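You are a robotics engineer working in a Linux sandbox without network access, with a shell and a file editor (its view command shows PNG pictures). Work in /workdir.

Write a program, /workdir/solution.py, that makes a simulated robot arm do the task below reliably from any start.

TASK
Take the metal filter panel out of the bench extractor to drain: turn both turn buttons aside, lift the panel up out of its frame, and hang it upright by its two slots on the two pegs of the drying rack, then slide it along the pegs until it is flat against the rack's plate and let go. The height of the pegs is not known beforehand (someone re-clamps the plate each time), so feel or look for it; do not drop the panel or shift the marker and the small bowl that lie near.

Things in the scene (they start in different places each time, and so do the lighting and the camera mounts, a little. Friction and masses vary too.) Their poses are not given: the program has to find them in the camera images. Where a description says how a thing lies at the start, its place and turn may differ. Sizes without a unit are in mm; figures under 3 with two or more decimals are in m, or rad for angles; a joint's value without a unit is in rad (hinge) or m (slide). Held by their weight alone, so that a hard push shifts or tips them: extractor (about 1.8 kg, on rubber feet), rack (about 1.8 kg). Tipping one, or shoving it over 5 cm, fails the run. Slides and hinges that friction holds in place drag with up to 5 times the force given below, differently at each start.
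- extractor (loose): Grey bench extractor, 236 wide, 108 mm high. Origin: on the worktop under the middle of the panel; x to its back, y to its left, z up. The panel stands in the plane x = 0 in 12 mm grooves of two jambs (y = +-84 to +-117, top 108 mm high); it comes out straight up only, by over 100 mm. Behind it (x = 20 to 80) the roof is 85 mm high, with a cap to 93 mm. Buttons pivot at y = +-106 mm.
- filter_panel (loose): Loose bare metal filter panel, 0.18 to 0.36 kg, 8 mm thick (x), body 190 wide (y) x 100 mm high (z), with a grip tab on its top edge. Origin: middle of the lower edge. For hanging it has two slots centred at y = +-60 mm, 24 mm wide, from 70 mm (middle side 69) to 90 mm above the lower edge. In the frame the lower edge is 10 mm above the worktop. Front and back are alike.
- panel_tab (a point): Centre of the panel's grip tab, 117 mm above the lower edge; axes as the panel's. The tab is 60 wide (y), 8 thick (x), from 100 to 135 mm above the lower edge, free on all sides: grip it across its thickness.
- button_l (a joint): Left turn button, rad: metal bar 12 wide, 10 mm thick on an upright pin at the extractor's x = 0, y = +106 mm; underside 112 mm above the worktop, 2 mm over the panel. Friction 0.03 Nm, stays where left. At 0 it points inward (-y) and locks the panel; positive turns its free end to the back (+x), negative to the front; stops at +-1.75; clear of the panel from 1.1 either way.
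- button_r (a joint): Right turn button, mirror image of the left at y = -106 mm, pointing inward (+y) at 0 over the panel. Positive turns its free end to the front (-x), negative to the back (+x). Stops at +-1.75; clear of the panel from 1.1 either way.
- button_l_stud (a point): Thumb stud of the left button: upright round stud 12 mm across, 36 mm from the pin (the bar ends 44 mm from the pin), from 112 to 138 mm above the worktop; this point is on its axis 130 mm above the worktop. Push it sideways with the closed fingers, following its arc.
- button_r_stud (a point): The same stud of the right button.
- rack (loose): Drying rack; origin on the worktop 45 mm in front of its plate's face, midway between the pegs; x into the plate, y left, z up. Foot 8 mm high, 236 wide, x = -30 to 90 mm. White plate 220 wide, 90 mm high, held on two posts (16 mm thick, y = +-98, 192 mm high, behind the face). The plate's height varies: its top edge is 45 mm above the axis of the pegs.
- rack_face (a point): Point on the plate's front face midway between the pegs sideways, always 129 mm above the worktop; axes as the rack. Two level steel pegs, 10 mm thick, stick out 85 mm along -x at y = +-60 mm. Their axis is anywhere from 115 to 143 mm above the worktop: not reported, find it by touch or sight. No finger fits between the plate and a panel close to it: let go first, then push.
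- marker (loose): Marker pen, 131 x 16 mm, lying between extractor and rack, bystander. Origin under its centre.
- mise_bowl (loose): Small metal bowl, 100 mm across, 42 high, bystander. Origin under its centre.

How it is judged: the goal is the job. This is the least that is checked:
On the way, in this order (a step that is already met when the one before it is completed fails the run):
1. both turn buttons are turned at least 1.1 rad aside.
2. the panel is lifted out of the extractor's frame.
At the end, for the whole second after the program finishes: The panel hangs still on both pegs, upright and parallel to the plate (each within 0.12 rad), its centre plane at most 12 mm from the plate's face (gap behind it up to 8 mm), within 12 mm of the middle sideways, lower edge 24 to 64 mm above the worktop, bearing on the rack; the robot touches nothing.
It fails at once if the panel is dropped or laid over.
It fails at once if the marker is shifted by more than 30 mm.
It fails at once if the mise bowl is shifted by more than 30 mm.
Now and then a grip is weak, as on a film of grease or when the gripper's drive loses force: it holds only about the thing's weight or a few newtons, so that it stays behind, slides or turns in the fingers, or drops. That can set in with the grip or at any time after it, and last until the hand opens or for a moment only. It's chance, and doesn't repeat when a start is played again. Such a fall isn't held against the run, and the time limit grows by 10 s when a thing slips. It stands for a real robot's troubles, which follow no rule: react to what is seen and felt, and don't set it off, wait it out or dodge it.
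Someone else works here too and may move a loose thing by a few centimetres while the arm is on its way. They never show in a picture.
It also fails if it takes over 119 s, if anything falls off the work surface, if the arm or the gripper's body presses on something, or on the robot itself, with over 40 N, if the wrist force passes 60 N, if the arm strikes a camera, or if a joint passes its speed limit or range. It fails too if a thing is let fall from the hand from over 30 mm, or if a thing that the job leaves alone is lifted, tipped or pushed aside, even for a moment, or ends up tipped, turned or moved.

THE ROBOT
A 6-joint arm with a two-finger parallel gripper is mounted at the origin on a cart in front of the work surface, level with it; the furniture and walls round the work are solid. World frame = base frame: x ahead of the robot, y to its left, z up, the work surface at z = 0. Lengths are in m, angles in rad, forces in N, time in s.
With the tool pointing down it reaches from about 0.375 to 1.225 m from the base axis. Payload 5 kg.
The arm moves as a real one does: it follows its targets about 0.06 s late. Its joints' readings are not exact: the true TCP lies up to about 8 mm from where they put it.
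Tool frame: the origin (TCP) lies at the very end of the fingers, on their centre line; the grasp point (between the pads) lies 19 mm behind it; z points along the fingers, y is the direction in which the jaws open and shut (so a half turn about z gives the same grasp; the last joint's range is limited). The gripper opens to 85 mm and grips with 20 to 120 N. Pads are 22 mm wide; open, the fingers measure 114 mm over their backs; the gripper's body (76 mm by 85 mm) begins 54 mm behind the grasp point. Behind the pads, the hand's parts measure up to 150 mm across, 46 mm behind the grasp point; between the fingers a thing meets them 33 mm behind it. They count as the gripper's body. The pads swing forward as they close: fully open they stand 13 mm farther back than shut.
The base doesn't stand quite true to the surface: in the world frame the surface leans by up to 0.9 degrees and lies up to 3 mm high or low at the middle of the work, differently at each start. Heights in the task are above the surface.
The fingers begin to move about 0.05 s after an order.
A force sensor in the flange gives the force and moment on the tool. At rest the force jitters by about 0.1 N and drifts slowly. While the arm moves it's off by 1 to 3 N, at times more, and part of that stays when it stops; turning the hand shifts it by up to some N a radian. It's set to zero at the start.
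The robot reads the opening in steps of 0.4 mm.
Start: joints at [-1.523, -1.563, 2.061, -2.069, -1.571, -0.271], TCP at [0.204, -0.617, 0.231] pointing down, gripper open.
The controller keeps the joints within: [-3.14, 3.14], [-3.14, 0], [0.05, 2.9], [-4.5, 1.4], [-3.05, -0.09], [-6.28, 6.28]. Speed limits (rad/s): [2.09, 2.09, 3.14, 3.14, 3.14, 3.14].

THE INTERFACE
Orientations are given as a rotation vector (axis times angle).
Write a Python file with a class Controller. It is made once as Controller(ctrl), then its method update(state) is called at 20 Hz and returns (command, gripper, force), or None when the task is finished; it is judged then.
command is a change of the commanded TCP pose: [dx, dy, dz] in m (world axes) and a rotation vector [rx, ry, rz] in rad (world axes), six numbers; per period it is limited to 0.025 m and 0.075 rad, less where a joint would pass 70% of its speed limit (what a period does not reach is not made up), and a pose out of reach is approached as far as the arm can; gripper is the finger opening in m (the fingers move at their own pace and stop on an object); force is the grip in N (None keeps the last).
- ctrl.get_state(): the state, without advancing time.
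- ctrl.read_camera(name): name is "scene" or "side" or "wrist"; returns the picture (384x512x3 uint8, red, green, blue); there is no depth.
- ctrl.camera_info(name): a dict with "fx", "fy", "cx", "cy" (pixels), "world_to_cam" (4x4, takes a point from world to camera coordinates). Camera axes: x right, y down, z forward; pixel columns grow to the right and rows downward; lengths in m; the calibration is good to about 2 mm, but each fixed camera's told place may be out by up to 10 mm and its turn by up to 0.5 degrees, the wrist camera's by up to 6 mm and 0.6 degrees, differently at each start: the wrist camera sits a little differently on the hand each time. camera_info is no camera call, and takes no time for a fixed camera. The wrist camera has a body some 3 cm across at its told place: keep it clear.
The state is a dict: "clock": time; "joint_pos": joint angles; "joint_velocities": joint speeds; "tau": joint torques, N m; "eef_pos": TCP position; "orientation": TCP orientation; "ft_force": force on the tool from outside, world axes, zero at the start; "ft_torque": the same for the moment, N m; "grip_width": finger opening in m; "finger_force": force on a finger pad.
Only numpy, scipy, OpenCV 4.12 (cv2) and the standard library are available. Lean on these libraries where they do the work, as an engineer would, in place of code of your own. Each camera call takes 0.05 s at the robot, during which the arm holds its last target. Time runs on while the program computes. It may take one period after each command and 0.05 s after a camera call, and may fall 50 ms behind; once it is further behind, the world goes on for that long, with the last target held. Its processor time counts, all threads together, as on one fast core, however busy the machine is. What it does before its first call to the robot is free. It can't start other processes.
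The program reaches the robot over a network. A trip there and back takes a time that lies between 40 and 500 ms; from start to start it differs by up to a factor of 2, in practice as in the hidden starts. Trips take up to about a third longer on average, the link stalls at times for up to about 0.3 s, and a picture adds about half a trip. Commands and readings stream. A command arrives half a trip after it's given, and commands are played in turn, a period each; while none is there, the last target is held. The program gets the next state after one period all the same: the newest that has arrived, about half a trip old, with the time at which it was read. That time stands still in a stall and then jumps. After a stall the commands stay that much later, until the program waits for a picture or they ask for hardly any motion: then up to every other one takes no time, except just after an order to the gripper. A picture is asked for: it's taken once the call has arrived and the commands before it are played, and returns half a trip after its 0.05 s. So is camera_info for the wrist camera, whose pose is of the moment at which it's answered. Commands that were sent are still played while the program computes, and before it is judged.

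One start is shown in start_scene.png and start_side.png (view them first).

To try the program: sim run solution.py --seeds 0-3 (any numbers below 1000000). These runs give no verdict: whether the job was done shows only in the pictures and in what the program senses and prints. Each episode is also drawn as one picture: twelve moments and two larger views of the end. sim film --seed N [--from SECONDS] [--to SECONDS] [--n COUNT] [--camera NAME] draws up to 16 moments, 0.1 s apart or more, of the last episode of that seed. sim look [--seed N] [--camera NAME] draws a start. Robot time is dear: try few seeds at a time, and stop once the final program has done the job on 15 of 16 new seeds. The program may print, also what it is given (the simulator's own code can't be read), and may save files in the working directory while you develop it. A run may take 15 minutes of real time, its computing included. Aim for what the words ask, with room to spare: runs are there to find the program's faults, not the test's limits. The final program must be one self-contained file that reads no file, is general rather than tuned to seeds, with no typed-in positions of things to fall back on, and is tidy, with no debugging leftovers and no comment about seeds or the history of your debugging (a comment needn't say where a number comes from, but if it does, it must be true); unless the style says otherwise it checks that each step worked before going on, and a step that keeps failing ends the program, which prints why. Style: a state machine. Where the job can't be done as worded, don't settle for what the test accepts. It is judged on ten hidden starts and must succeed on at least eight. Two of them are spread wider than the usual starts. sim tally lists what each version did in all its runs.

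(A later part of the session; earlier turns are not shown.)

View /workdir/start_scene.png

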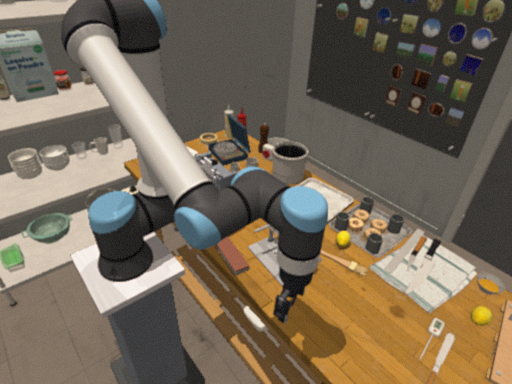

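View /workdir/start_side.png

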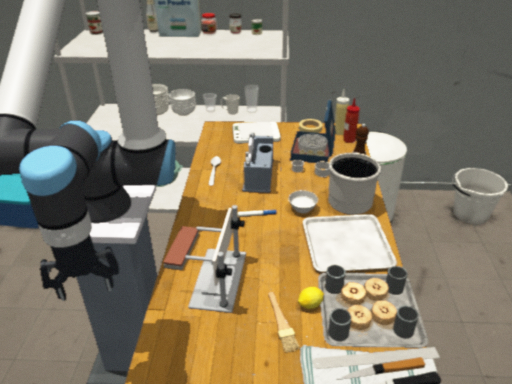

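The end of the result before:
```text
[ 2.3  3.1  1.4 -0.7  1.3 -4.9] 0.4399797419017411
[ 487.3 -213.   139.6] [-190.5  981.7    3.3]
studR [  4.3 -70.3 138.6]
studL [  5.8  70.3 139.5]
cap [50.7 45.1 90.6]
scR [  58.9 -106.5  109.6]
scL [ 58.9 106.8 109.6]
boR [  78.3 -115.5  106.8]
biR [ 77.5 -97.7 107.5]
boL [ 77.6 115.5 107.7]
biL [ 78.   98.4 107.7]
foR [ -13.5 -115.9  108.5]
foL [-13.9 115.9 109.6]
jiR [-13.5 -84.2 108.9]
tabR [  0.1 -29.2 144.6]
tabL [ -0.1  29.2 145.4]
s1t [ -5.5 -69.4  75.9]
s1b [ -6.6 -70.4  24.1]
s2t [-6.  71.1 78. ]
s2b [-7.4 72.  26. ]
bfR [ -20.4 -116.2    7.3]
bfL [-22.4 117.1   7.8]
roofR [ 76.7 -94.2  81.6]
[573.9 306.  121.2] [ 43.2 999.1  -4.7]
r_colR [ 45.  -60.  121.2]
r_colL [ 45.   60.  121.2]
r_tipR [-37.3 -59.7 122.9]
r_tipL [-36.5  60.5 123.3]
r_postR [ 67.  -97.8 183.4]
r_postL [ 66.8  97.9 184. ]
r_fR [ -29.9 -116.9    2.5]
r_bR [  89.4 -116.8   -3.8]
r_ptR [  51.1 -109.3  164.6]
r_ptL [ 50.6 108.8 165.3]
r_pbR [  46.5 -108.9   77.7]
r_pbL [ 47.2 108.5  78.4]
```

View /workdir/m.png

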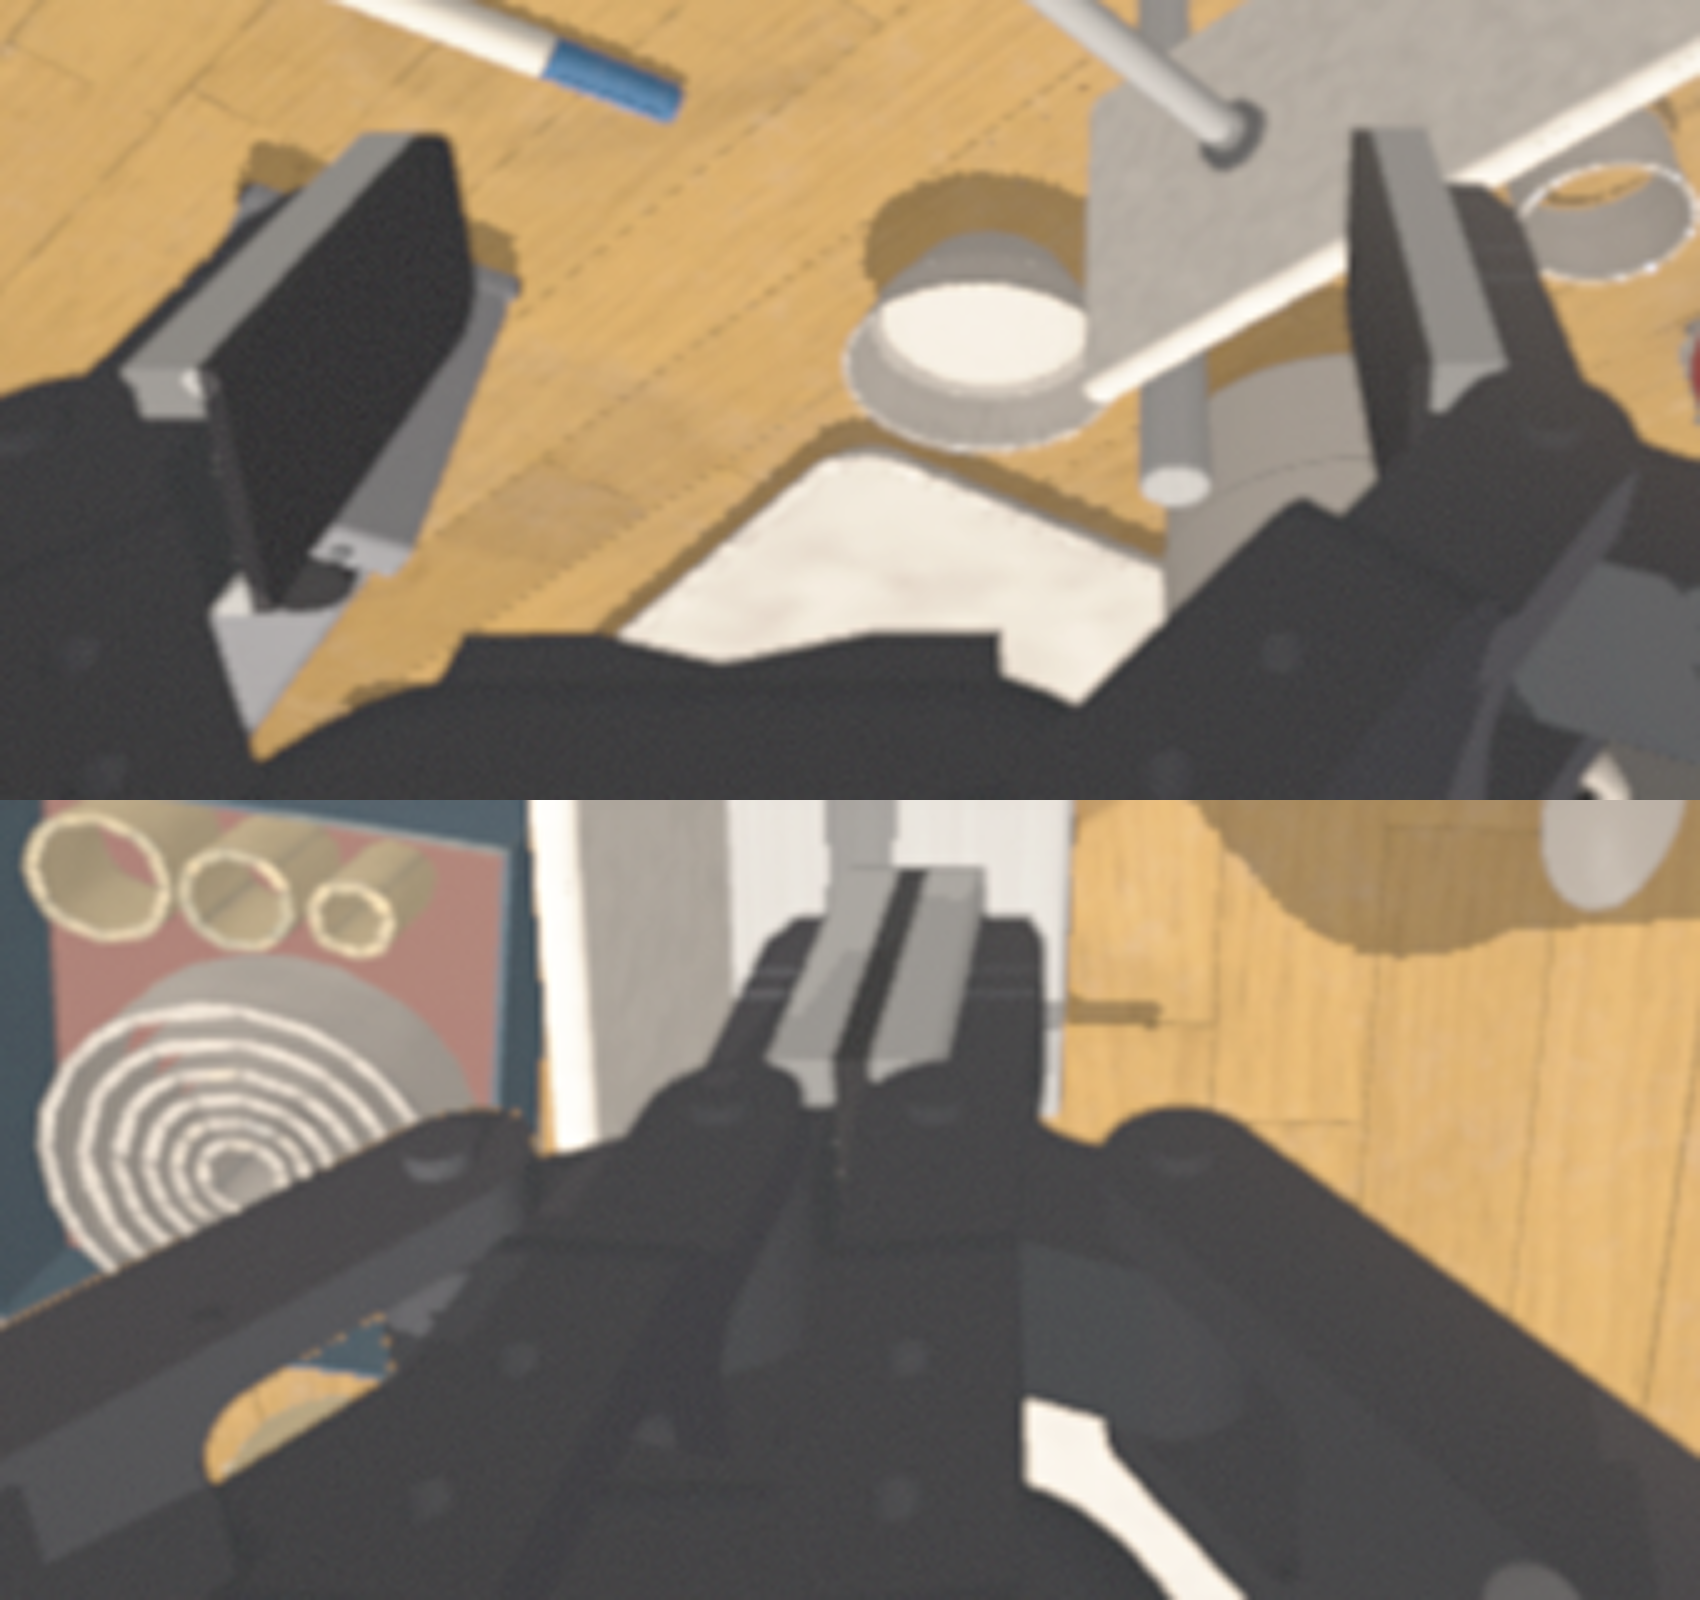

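```bash
cd /workdir; cat > vis.py <<'E'
"""Take the filter panel out of the bench extractor and hang it on the drying rack.

Things are found by fitting edge models to wrist-camera pictures. The finger pads are
part of the same fit, which calibrates the camera's mount. A state machine does the
job, looking again before each contact and checking each step afterwards.
"""
from collections import Counter
from itertools import product

import cv2
import numpy as np
from scipy.optimize import least_squares
from scipy.spatial.transform import Rotation

cv2.setNumThreads(1)

MM = 1e-3
X, Y, Z = np.eye(3)
SIDES = {"button_l": 1, "button_r": -1}


# ---------------------------------------------------------------- geometry

def frame(x=0.0, y=0.0, z=0.0, roll=0.0, pitch=0.0, yaw=0.0):
    """4x4 pose from a position and turns about the fixed x, y and z axes."""
    pose = np.eye(4)
    pose[:3, 3] = x, y, z
    if roll or pitch or yaw:
        pose[:3, :3] = Rotation.from_euler("xyz", (roll, pitch, yaw)).as_matrix()
    return pose


def coordinates(pose):
    """The inverse of frame()."""
    return np.r_[pose[:3, 3], Rotation.from_matrix(pose[:3, :3]).as_euler("xyz")]


def apply(pose, points):
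    return points @ pose[:3, :3].T + pose[:3, 3]


def pad_recess(opening):
    """How far the finger tips stand behind the TCP at this opening."""
    link, inset = 57 * MM, 5.9 * MM
    return np.sqrt(link**2 - inset**2) - np.sqrt(link**2 - (opening / 2 - inset)**2)


# ---------------------------------------------------------------- edge models

class Shape:
    """Edge samples of one rigid part, and boxes that hide things. Built in mm."""

    def __init__(self, spacing=6):
        self.spacing = spacing
        self.points, self.tangents, self.darker = np.empty((3, 0, 3))
        self.radii = np.empty(0)
        self.boxes = np.empty((0, 2, 3))

    def _add(self, points, tangents, darker, radius=0):
        self.points = np.r_[self.points, points * MM]
        self.tangents = np.r_[self.tangents, np.broadcast_to(tangents, points.shape)]
        self.darker = np.r_[self.darker, np.broadcast_to(darker, points.shape)]
        self.radii = np.r_[self.radii, np.full(len(points), radius * MM)]

    def line(self, start, end, darker=0, radius=0):
        """A straight edge; `darker` points to its darker side where that is known."""
        span = np.subtract(end, start)
        length = np.linalg.norm(span)
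        count = max(2, round(length / self.spacing))
        shares = (np.arange(count)[:, None] + 0.5) / count
        self._add(start + shares * span, span / length, darker, radius)

    def disc(self, centre, radius, shade, axes=(X, Y)):
        """A disc that is brighter (shade 1) or darker (shade -1) than its surround."""
        angles = np.linspace(0, 2 * np.pi, max(16, round(1.5 * radius)), endpoint=False)
        outward = np.c_[np.cos(angles), np.sin(angles)] @ axes
        along = np.c_[-np.sin(angles), np.cos(angles)] @ axes
        self._add(centre + radius * outward, along, shade * outward)

    def solid(self, xs, ys, zs):
        self.boxes = np.r_[self.boxes, [np.sort([xs, ys, zs]).T * MM]]

    def box(self, xs, ys, zs):
        self.solid(xs, ys, zs)
        for i, j in product((0, 1), repeat=2):
            self.line((xs[0], ys[i], zs[j]), (xs[1], ys[i], zs[j]))
            self.line((xs[i], ys[0], zs[j]), (xs[i], ys[1], zs[j]))
            self.line((xs[i], ys[j], zs[0]), (xs[i], ys[j], zs[1]))

    def rod(self, start, end, radius):
        """The two outlines of a cylinder that lies along a coordinate axis."""
        self.line(start, end, radius=radius)
        self.line(start, end, radius=-radius)
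        core = 0.7 * radius * np.equal(start, end)
        self.solid(*zip(start - core, end + core))


def extractor_shape():
    shape = Shape()
    shape.solid((-21, 79), (-117, 117), (0, 9))
    shape.solid((-14, -6), (-100, 100), (0, 20))
    shape.solid((20, 78), (-100, 100), (0, 85))
    shape.line((-21.5, -110, 5), (-21.5, 110, 5))
    shape.line((78, -97, 84.5), (78, 97, 84.5))
    shape.disc((51, 45, 92), 24, -1)
    for side in (1, -1):
        outer, inner, lip = 116.5 * side, 97.5 * side, 84 * side
        shape.solid((-14, 78), (inner, outer), (0, 108))
        shape.solid((-14, -6), (lip, outer), (0, 108))
        shape.solid((6, 14), (lip, outer), (0, 108))
        shape.line((-14, outer, 108), (78, outer, 108))
        shape.line((20, inner, 108), (78, inner, 108))
        shape.line((78, inner, 108), (78, outer, 108))
        shape.line((-14, lip, 108), (-14, outer, 108))
        shape.line((78, inner, 85), (78, inner, 108))
        shape.line((78, outer, 10), (78, outer, 108))
        shape.line((-14, outer, 10), (-14, outer, 108))
        shape.line((-15, 118 * side, 3), (75, 118 * side, 3))
    return shape


def button_shape(side):
    shape = Shape(spacing=4)
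    shape.solid((-6, 6), (8 * side, -44 * side), (112, 122))
    for x in (-6, 6):
        shape.line((x, -10 * side, 121), (x, -42 * side, 121))
    shape.rod((0, -36 * side, 123), (0, -36 * side, 138), 6)
    shape.disc((0, -36 * side, 138), 5.8, 1)
    return shape


def panel_shape():
    shape = Shape(spacing=4)
    shape.solid((-4, 4), (-95, 95), (0, 100))
    shape.solid((-4, 4), (-30, 30), (90, 135))
    for side in (1, -1):
        for x in (-3.7, 3.7):
            shape.line((x, 0, 134.6), (x, 28 * side, 134.6))
            shape.line((x, 32 * side, 99.7), (x, 93 * side, 99.7))
            shape.line((x, 29.7 * side, 102), (x, 29.7 * side, 133))
            shape.line((x, 94.7 * side, 2), (x, 94.7 * side, 98))
            shape.line((x, 0, 0.3), (x, 93 * side, 0.3))
    shape.spacing = 1
    for side in (1, -1):
        shape.line((-2.5, 29.6 * side, 134.6), (2.5, 29.6 * side, 134.6))
        shape.line((-2.5, 94.8 * side, 99.5), (2.5, 94.8 * side, 99.5))
    shape.spacing = 12
    for x, y, side in product((-4, 4), range(-70, 71, 14), (1, -1)):
        shape.line((x, y + 2.5 * side, 14), (x, y + 2.5 * side, 60), darker=-side * Y)
    for x, y in product((-4, 4), range(-70, 71, 14)):
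        shape.line((x, y - 1, 62), (x, y + 1, 62), darker=-Z)
    return shape


def rack_shape():
    shape = Shape()
    shape.solid((-30, 90), (-118, 118), (0, 5))
    for x in (-30, 90):
        shape.line((x, -118, 5), (x, 118, 5))
    for side in (1, -1):
        shape.line((-30, 118 * side, 5), (90, 118 * side, 5))
        shape.rod((66, 98 * side, 20), (66, 98 * side, 70), 8)
        shape.solid((54, 90), (84 * side, 112 * side), (95, 165))
        shape.disc((66, 98 * side, 192), 7.8, 1)
    return shape


def plate_shape():
    """Plate and pegs; the origin is on the plate's face, midway between the pegs."""
    shape = Shape()
    shape.box((0.3, 7.7), (-109.7, 109.7), (-44.7, 44.7))
    shape.spacing = 4
    for y in (-60, 60):
        shape.rod((-83, y, 0), (-4, y, 0), 5)
        shape.line((-85, y - 3, 0), (-85, y + 3, 0))
        shape.disc((-0.5, y, 0), 9, -1, axes=(Y, Z))
    return shape


def finger_shape(side):
    """One finger with its half of the hand; the origin is at the tip of the pad's face."""
    shape = Shape(spacing=2)
    inner, outer = 1.3 * side, 7.6 * side
    shape.line((11, inner, -2), (11, inner, -35), darker=-side * Y)
    shape.line((11, outer, -14), (11, outer, -35), darker=side * Y)
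    shape.spacing = 0.7
    shape.line((11, 2 * side, 0), (11, 7 * side, 0))
    shape.solid((-13, 13), (-side, 17 * side), (2, -50))
    shape.solid((-21, 21), (-5 * side, 70 * side), (-36, -100))
    shape.solid((-40, 40), (-45 * side, 0), (-64, -100))
    return shape


SHAPES = {
    "extractor": extractor_shape(), "panel": panel_shape(),
    "button_l": button_shape(1), "button_r": button_shape(-1),
    "rack": rack_shape(), "plate": plate_shape(),
    "finger_l": finger_shape(1), "finger_r": finger_shape(-1),
}
FINGERS = ("finger_l", "finger_r")

# Points inside each thing: wherever it stands, none of them shows the worktop's colour.
CORES = {
    "extractor": MM * np.array(list(product((0, 62), (-100, -35, 35, 100), (15, 75)))),
    "rack": MM * np.array([*product((-15, 75), (-100, 0, 100), (4,)),
                           *product((49,), (-90, -30, 30, 90), (129,))]),
}


# ---------------------------------------------------------------- vision

def sample(image, pixels):
    """Bilinear values of an image at a 2-D array of pixel positions."""
    return cv2.remap(image, pixels.astype(np.float32), None, cv2.INTER_LINEAR,
                     borderMode=cv2.BORDER_REPLICATE)


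class View:
    """A wrist picture, with the hand's pose and opening when it was taken."""

    DIRECTIONS = 8
    CONTRAST = 2.5  # Lab units per pixel at which an edge counts half

    def __init__(self, picture, lens, hand, opening):
        self.hand, self.opening = hand, opening
        self.focal = np.array([lens["fx"], lens["fy"]])
        self.centre = np.array([lens["cx"], lens["cy"]])
        self.size = np.array(picture.shape[1::-1])
        self.rgb = cv2.GaussianBlur(picture.astype(np.float32) / 255, (0, 0), 0.6)
        lab = cv2.cvtColor(self.rgb, cv2.COLOR_RGB2Lab)
        self.dx = cv2.Scharr(lab, -1, 1, 0, scale=1 / 32)
        self.dy = cv2.Scharr(lab, -1, 0, 1, scale=1 / 32)
        self.edge_distance = self._edge_distance()

    def _edge_distance(self):
        """For each direction of the normal, the distance to the nearest such edge."""
        strongest = np.argmax(self.dx**2 + self.dy**2, axis=2)[..., None]
        dx, dy = (np.take_along_axis(d, strongest, 2)[..., 0] for d in (self.dx, self.dy))
        edges = cv2.Canny(np.int16(100 * dx), np.int16(100 * dy), 150, 300, L2gradient=True) > 0
        bins = self.DIRECTIONS
        direction = np.arctan2(dy[edges], dx[edges]) * bins / np.pi
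        maps = []
        for index in range(bins):
            empty = np.ones(edges.shape, np.uint8)
            empty[edges] = abs((direction - index + bins / 2) % bins - bins / 2) > 0.9
            maps.append(cv2.distanceTransform(empty, cv2.DIST_L2, 3))
        return np.array(maps)

    def chroma(self):
        return self.rgb / (self.rgb.sum(axis=2, keepdims=True) + 1e-3)

    def project(self, points):
        return points[..., :2] / np.maximum(points[..., 2:], 0.01) * self.focal + self.centre

    def contains(self, pixels):
        return np.all((pixels > 3) & (pixels < self.size - 4), axis=-1)

    def index(self, pixels):
        nearest = np.clip(pixels + 0.5, 0, self.size - 1).astype(int)
        return nearest[..., 1], nearest[..., 0]

    def outline(self, points, tangents):
        """Pixels and unit normals of edge samples given in camera coordinates."""
        pixels = self.project(points)
        along = self.project(points + MM * tangents) - pixels
        normals = along[..., ::-1] * (1, -1)
        return pixels, normals / (np.linalg.norm(normals, axis=-1, keepdims=True) + 1e-9)

    def support(self, points, tangents, slack):
        """Per edge sample: nearness (0 to 1) of a like edge, and whether it is in view."""
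        pixels, normals = self.outline(points, tangents)
        turn = np.arctan2(normals[..., 1], normals[..., 0])
        bins = np.rint(turn * self.DIRECTIONS / np.pi).astype(int) % self.DIRECTIONS
        distance = self.edge_distance[(bins, *self.index(pixels))]
        inside = self.contains(pixels)
        return inside * np.exp(-0.5 * (distance / slack)**2), inside

    def snap(self, pixels, normals, polarity, reach):
        """Move each pixel along its normal to the best edge nearby; also gives weights."""
        step = 0.5
        offsets = np.arange(-reach - step, reach + 1.5 * step, step)
        path = pixels[:, None] + offsets[:, None] * normals[:, None]
        slope = (sample(self.dx, path) * normals[:, :1, None]
                 + sample(self.dy, path) * normals[:, 1:, None])
        size = np.linalg.norm(slope, axis=2)
        before, here, after = size[:, :-2], size[:, 1:-1], size[:, 2:]
        peak = (here > before) & (here >= after) & (here > 0.4 * self.CONTRAST)
        peak &= slope[:, 1:-1, 0] * polarity[:, None] <= 0
        weight = peak * here / (here + self.CONTRAST)
        best = np.argmax(weight * np.exp(-(offsets[1:-1] / reach)**2), axis=1)
        pick = np.arange(len(best)), best
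        curve = np.maximum(2 * here - before - after, 1e-6)
        shift = offsets[best + 1] + step * np.clip(((after - before) / curve)[pick] / 2, -1, 1)
        return pixels + shift[:, None] * normals, weight[pick]


class Scene:
    """What is believed about the things, and the means to correct it from pictures.

    `values` holds pose coordinates for "camera" (its error on the hand), "extractor",
    "rack" and "panel" (relative to its holder), the height of "plate" and the angles
    of the buttons.
    """

    EDGE_NOISE = 1.5  # pixels; generous, since neighbouring samples err alike

    def __init__(self, mount):
        self.mount = mount
        self.holder = "extractor"
        self.values = {
            "camera": np.zeros(6), "extractor": np.zeros(6), "rack": np.zeros(6),
            "panel": coordinates(frame(z=10 * MM)), "plate": np.array([129 * MM]),
            "button_l": np.zeros(1), "button_r": np.zeros(1),
        }

    def pose(self, part, view=None):
        """World pose of a part; those that go with the hand need the view."""
        if part == "hand":
            return view.hand
        if part in FINGERS:
            side = 1 if part == "finger_l" else -1
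            return view.hand @ frame(0, side * view.opening / 2, -pad_recess(view.opening))
        value = self.values[part]
        if part == "camera":
            return view.hand @ self.mount @ frame(*value)
        if part == "panel":
            return self.pose(self.holder, view) @ frame(*value)
        if part == "plate":
            return self.pose("rack") @ frame(45 * MM, 0, value[0])
        if part in SIDES:
            return self.pose("extractor") @ frame(y=SIDES[part] * 106 * MM, yaw=value[0])
        return frame(*value)

    def to_camera(self, view):
        return np.linalg.inv(self.pose("camera", view))

    def visible(self, part, view, hiders=SHAPES):
        """Points, tangents and darker sides of the part's samples that nothing hides."""
        shape, pose = SHAPES[part], self.pose(part, view)
        eye = self.pose("camera", view)[:3, 3]
        across = np.cross(shape.tangents, shape.points - apply(np.linalg.inv(pose), eye))
        across /= np.linalg.norm(across, axis=1, keepdims=True)
        points = shape.points + shape.radii[:, None] * across
        seen = np.ones(len(points), bool)
        for other in () if part in FINGERS else hiders:
            into = np.linalg.inv(self.pose(other, view))
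            starts = apply(into @ pose, points)
            corners = SHAPES[other].boxes + 0.5 * MM * np.array([[1], [-1]])
            hits = (corners[:, :, None] - starts) / (apply(into, eye) - starts + 1e-12)
            enter, leave = hits.min(axis=1).max(axis=2), hits.max(axis=1).min(axis=2)
            seen &= ~np.any(np.maximum(enter, 0) < np.minimum(leave, 1), axis=0)
        return points[seen], shape.tangents[seen], shape.darker[seen]

    def agreement(self, parts, view, slack=1.2, hiders=SHAPES):
        """The share of the parts' visible edges that the picture bears out."""
        found = total = 0
        for part in parts:
            points, tangents, _ = self.visible(part, view, hiders)
            pose = self.to_camera(view) @ self.pose(part, view)
            near, inside = view.support(apply(pose, points), tangents @ pose[:3, :3].T, slack)
            found, total = found + near.sum(), total + inside.sum()
        return found / max(total, 20)

    def choose(self, name, options, parts, views, slack=1.5):
        """Set a value to the option with which the parts agree best with the pictures."""
        def merit(option):
            self.values[name] = np.atleast_1d(option).copy()
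            return sum(self.agreement(parts, view, slack, (*parts, *FINGERS)) for view in views)
        merit(max(options, key=merit))

    def search(self, name, parts, views, worktop, span):
        """Find a thing's x, y and yaw within +-span of the belief, coarse to fine."""
        def grid(half, step):
            axes = [s * np.arange(-round(h / s), round(h / s) + 1) for h, s in zip(half, step)]
            return np.stack(np.meshgrid(*axes), axis=-1).reshape(-1, 3)

        def placed(places, view):
            """Transposed rotations and origins of the thing in camera coordinates."""
            poses = np.tile(self.values[name], (len(places), 1))
            poses[:, planar] = places
            camera = self.to_camera(view)
            turns = camera[:3, :3] @ Rotation.from_euler("xyz", poses[:, 3:]).as_matrix()
            return turns.transpose(0, 2, 1), apply(camera, poses[:, :3])[:, None]

        def merit(places, slack):
            self.values[name][planar] = places[0]
            into = np.linalg.inv(self.pose(name))
            found = total = count = 0
            for view in views:
                turns, origins = placed(places, view)
                for part in parts:
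                    points, tangents, _ = self.visible(part, view, (*parts, *FINGERS))
                    local = into @ self.pose(part)
                    every = slice(None, None, round(slack))
                    near, inside = view.support(apply(local, points[every]) @ turns + origins,
                                                tangents[every] @ local[:3, :3].T @ turns, slack)
                    found, total = found + near.sum(axis=1), total + inside.sum(axis=1)
                    count += inside.shape[1]
            return found / np.maximum(total, 0.4 * count + 1)

        planar = [0, 1, 5]
        step = np.array([10 * MM, 10 * MM, 0.1])
        places = self.values[name][planar] + grid(span, step)
        misses = sights = 0
        for view in views:
            bare = np.linalg.norm(view.chroma() - worktop, axis=2) < 0.07
            turns, origins = placed(places, view)
            pixels = view.project(CORES[name] @ turns + origins)
            inside = view.contains(pixels)
            misses += np.sum(inside & bare[view.index(pixels)], axis=1)
            sights += np.sum(inside, axis=1)
        places = places[(misses <= 1) & (sights >= len(CORES[name]) / 2)]
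        if not len(places):
            return

        # What hides what changes slowly with place, so it is worked out once per cell.
        cells = np.unique(np.floor(places / (0.15, 0.15, 10)), axis=0, return_inverse=True)[1]
        leaders = []
        for cell in np.unique(cells):
            members = places[cells.ravel() == cell]
            leaders += zip(merit(members, 4), members)
        finalists = []
        for _, place in sorted(leaders, key=lambda entry: -entry[0])[:6]:
            for shrink, slack in ((3, 2), (8, 1.2)):
                options = np.r_[[place], place + grid(2 * step / shrink, step / shrink)]
                merits = merit(options, slack)
                place = options[np.argmax(merits)]
            finalists.append((merits.max(), place))
        self.values[name][planar] = max(finalists, key=lambda entry: entry[0])[1]

    def _match(self, part, view, reach):
        points, tangents, darker = self.visible(part, view)
        pose = self.to_camera(view) @ self.pose(part, view)
        pixels, normals = view.outline(apply(pose, points), tangents @ pose[:3, :3].T)
        if not len(points):
            return part, points, pixels, normals
        dark_side = view.project(apply(pose, points + MM * darker)) - pixels
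        polarity = np.sign(np.sum(dark_side * normals, axis=1))
        targets, weights = view.snap(pixels, normals, polarity, reach)
        keep = view.contains(pixels) & (weights > 0)
        return part, points[keep], targets[keep], (normals * weights[:, None])[keep]

    def fit(self, sightings, priors, reaches=(4, 2.5, 1.5)):
        """Refine values by robust least squares on the distances to picture edges.

        sightings: pairs of a view and the parts to match in it.
        priors: value name -> (mean, spread); coordinates with no spread are held.
        """
        names = list(priors)
        mean, spread = (np.hstack([priors[name][i] for name in names]) for i in (0, 1))
        packed = np.hstack([self.values[name] for name in names])
        cuts = np.cumsum([len(self.values[name]) for name in names])[:-1]
        free = spread > 0

        def residuals(scaled, matches, reach):
            packed[free] = mean[free] + scaled * spread[free]
            self.values.update(zip(names, np.split(packed.copy(), cuts)))
            errors = []
            for view, parts in matches:
                camera = self.to_camera(view)
                for part, points, targets, normals in parts:
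                    pixels = view.project(apply(camera @ self.pose(part, view), points))
                    errors.append(np.sum((pixels - targets) * normals, axis=1))
            errors = np.concatenate(errors)
            softened = errors / (1 + (3 * errors / reach)**2)**0.25
            return np.r_[softened / self.EDGE_NOISE, scaled]

        scaled = (packed - mean)[free] / spread[free]
        for reach in reaches:
            matches = [(view, [self._match(part, view, reach) for part in parts])
                       for view, parts in sightings]
            start = scaled
            scaled = start + least_squares(lambda d: residuals(start + d, matches, reach),
                                           np.zeros(len(start)), max_nfev=4).x
            residuals(scaled, matches, reach)
E
cat > dbg.py <<'E'
import cv2,numpy as np
def overlay(V,sc,v,parts,k=3):
    im=cv2.resize((v.rgb[...,::-1]*255).astype('uint8'),None,fx=k,fy=k,interpolation=cv2.INTER_CUBIC)
    for p in parts:
        P,T,_=sc.visible(p,v);M=sc.to_camera(v)@sc.pose(p,v);px=v.project(V.apply(M,P));n,_=v.support(V.apply(M,P),T@M[:3,:3].T,1.2)
        for u,g in zip(px,n):
            if abs(u).max()<2000: cv2.circle(im,tuple(np.int32(((u+.5)*k-.5)*16)),20 if k>2 else 14,(0,255,0) if g>.5 else (0,0,255),-1,cv2.LINE_AA,4)
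    return im
def sheet(ims,cols,f):
    ims=list(ims)
    while len(ims)%cols: ims.append(ims[0]*0)
    cv2.imwrite(f,np.vstack([np.hstack(ims[i:i+cols]) for i in range(0,len(ims),cols)]))
E
cat > t1.py <<'E'
import pickle,time,vis as V
from vis import *
from dbg import *
np.set_printoptions(precision=1,suppress=True,linewidth=200)
D,L=pickle.load(open('d/s1.pk','rb'))
vs={i:View(d['im'],d['info'],d['E'],d['st']['grip_width']) for i,d in enumerate(D) if d['n']=='wrist'}
sc=Scene(np.linalg.inv(D[0]['info']['world_to_cam']@D[0]['E']))
w=np.median(vs[0].chroma()[:220].reshape(-1,3),axis=0);print(w*100)
E=('extractor','panel');K=('rack','plate');B=tuple(SIDES)
def pr(s):
    global t;print(s,round(time.process_time()-t,2),{k:v*1000 for k,v in sc.values.items()});t=time.process_time()
t=time.process_time()
sc.choose('camera',[np.array([x,y,z,0,0,0])*MM for x,y,z in product(range(-8,9,2),range(-8,9,2),(-4,0,4))],FINGERS,[vs[0]],2);pr('cam')
CP=(np.zeros(6),[.004]*3+[.006]*3)
sc.fit([(vs[0],FINGERS)],{'camera':CP});pr('cam')
for n,p in(('extractor',E),('rack',K)):
    sc.values[n][0]=.58;sc.search(n,p,[vs[0]],w,(.22,.5,.7));pr(n);print(sc.agreement(p,vs[0]))
sc.choose('plate',np.arange(115,144,2)*MM,['plate'],[vs[3],vs[7]],3);pr('h')
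S=[(vs[i],K+FINGERS) for i in range(3,9)]+[(vs[i],E+FINGERS) for i in range(9,15)]
sp=[.02,.02,.006,.012,.012,.1]
P={'camera':CP,'extractor':(sc.values['extractor'].copy(),sp),'rack':(sc.values['rack'].copy(),sp),'plate':(.129,.015),'panel':(sc.values['panel'].copy(),[.001,.001,0,0,.02,.01])}
sc.fit(S,P,(8,6,4,2.5));pr('fit')
for b in B: sc.choose(b,np.arange(-1.75,1.76,.05),[b],[vs[9]]);P[b]=(0,1)
pr('b')
S=[(v,p+B if 'panel' in p else p) for v,p in S]
sc.fit(S,P);pr('fit')
print([round(sc.agreement(p[:2],v),2) for v,p in S])
sheet([overlay(V,sc,*S[i],k=2) for i in (0,1,2,4,6,7,9,11)][:4],2,'m.png')
sheet([overlay(V,sc,*S[i],k=4)[100:1300,200:1500] for i in (6,7,9,11)],2,'m2.png')
pickle.dump((sc,S),open('d/fit.pk','wb'))
E
OMP_NUM_THREADS=1 python3 t1.py
```

View /workdir/m.png

View /workdir/m2.png

```text
[48.1 34.2 17.6]
cam 0.05 {'camera': array([ 4., -4.,  4.,  0.,  0.,  0.]), 'extractor': array([0., 0., 0., 0., 0., 0.]), 'rack': array([0., 0., 0., 0., 0., 0.]), 'panel': array([ 0.,  0., 10.,  0.,  0.,  0.]), 'plate': array([129.]), 'button_l': array([0.]), 'button_r': array([0.])}
cam 0.01 {'camera': array([ 2.9, -3.2,  4.9,  1.3,  1.7,  2.6]), 'extractor': array([0., 0., 0., 0., 0., 0.]), 'rack': array([0., 0., 0., 0., 0., 0.]), 'panel': array([ 0.,  0., 10.,  0.,  0.,  0.]), 'plate': array([129.]), 'button_l': array([0.]), 'button_r': array([0.])}
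extractor 0.36 {'camera': array([ 2.9, -3.2,  4.9,  1.3,  1.7,  2.6]), 'extractor': array([ 482.1, -210.8,    0. ,    0. ,    0. ,  187.5]), 'rack': array([0., 0., 0., 0., 0., 0.]), 'panel': array([ 0.,  0., 10.,  0.,  0.,  0.]), 'plate': array([129.]), 'button_l': array([0.]), 'button_r': array([0.])}
0.6710262179622531
rack 0.29 {'camera': array([ 2.9, -3.2,  4.9,  1.3,  1.7,  2.6]), 'extractor': array([ 482.1, -210.8,    0. ,    0. ,    0. ,  187.5]), 'rack': array([528.7, 302.1,   0. ,   0. ,   0. , -54.2]), 'panel': array([ 0.,  0., 10.,  0.,  0.,  0.]), 'plate': array([129.]), 'button_l': array([0.]), 'button_r': array([0.])}
0.6873032884573756
h 0.02 {'camera': array([ 2.9, -3.2,  4.9,  1.3,  1.7,  2.6]), 'extractor': array([ 482.1, -210.8,    0. ,    0. ,    0. ,  187.5]), 'rack': array([528.7, 302.1,   0. ,   0. ,   0. , -54.2]), 'panel': array([ 0.,  0., 10.,  0.,  0.,  0.]), 'plate': array([121.]), 'button_l': array([0.]), 'button_r': array([0.])}
fit 0.7 {'camera': array([ 2.5, -3.5,  3.1,  1.1,  4.1, -4.8]), 'extractor': array([ 485.3, -212.3,   -6.3,   11.2,   16.7,  194.1]), 'rack': array([528.2, 307.1,  -8.3,  -7. ,  12. , -45.4]), 'panel': array([-0.7,  0.4, 10. ,  0. ,  1.6, -1.4]), 'plate': array([128.8]), 'button_l': array([0.]), 'button_r': array([0.])}
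b 0.04 {'camera': array([ 2.5, -3.5,  3.1,  1.1,  4.1, -4.8]), 'extractor': array([ 485.3, -212.3,   -6.3,   11.2,   16.7,  194.1]), 'rack': array([528.2, 307.1,  -8.3,  -7. ,  12. , -45.4]), 'panel': array([-0.7,  0.4, 10. ,  0. ,  1.6, -1.4]), 'plate': array([128.8]), 'button_l': array([150.]), 'button_r': array([-100.])}
fit 0.7 {'camera': array([ 2.4, -3.3,  3.1,  1.7,  4.7, -5.7]), 'extractor': array([ 485.2, -212.4,   -6.2,    9.7,   17.1,  194.3]), 'rack': array([528.1, 307.2,  -8.3,  -7.1,  12.4, -44.4]), 'panel': array([-0.6,  0.4, 10. ,  0. ,  0.5, -0.8]), 'plate': array([128.7]), 'button_l': array([148.4]), 'button_r': array([-101.7])}
[np.float64(0.78), np.float64(0.73), np.float64(0.75), np.float64(0.7), np.float64(0.76), np.float64(0.71), np.float64(0.8), np.float64(0.73), np.float64(0.74), np.float64(0.78), np.float64(0.7), np.float64(0.76)]
```

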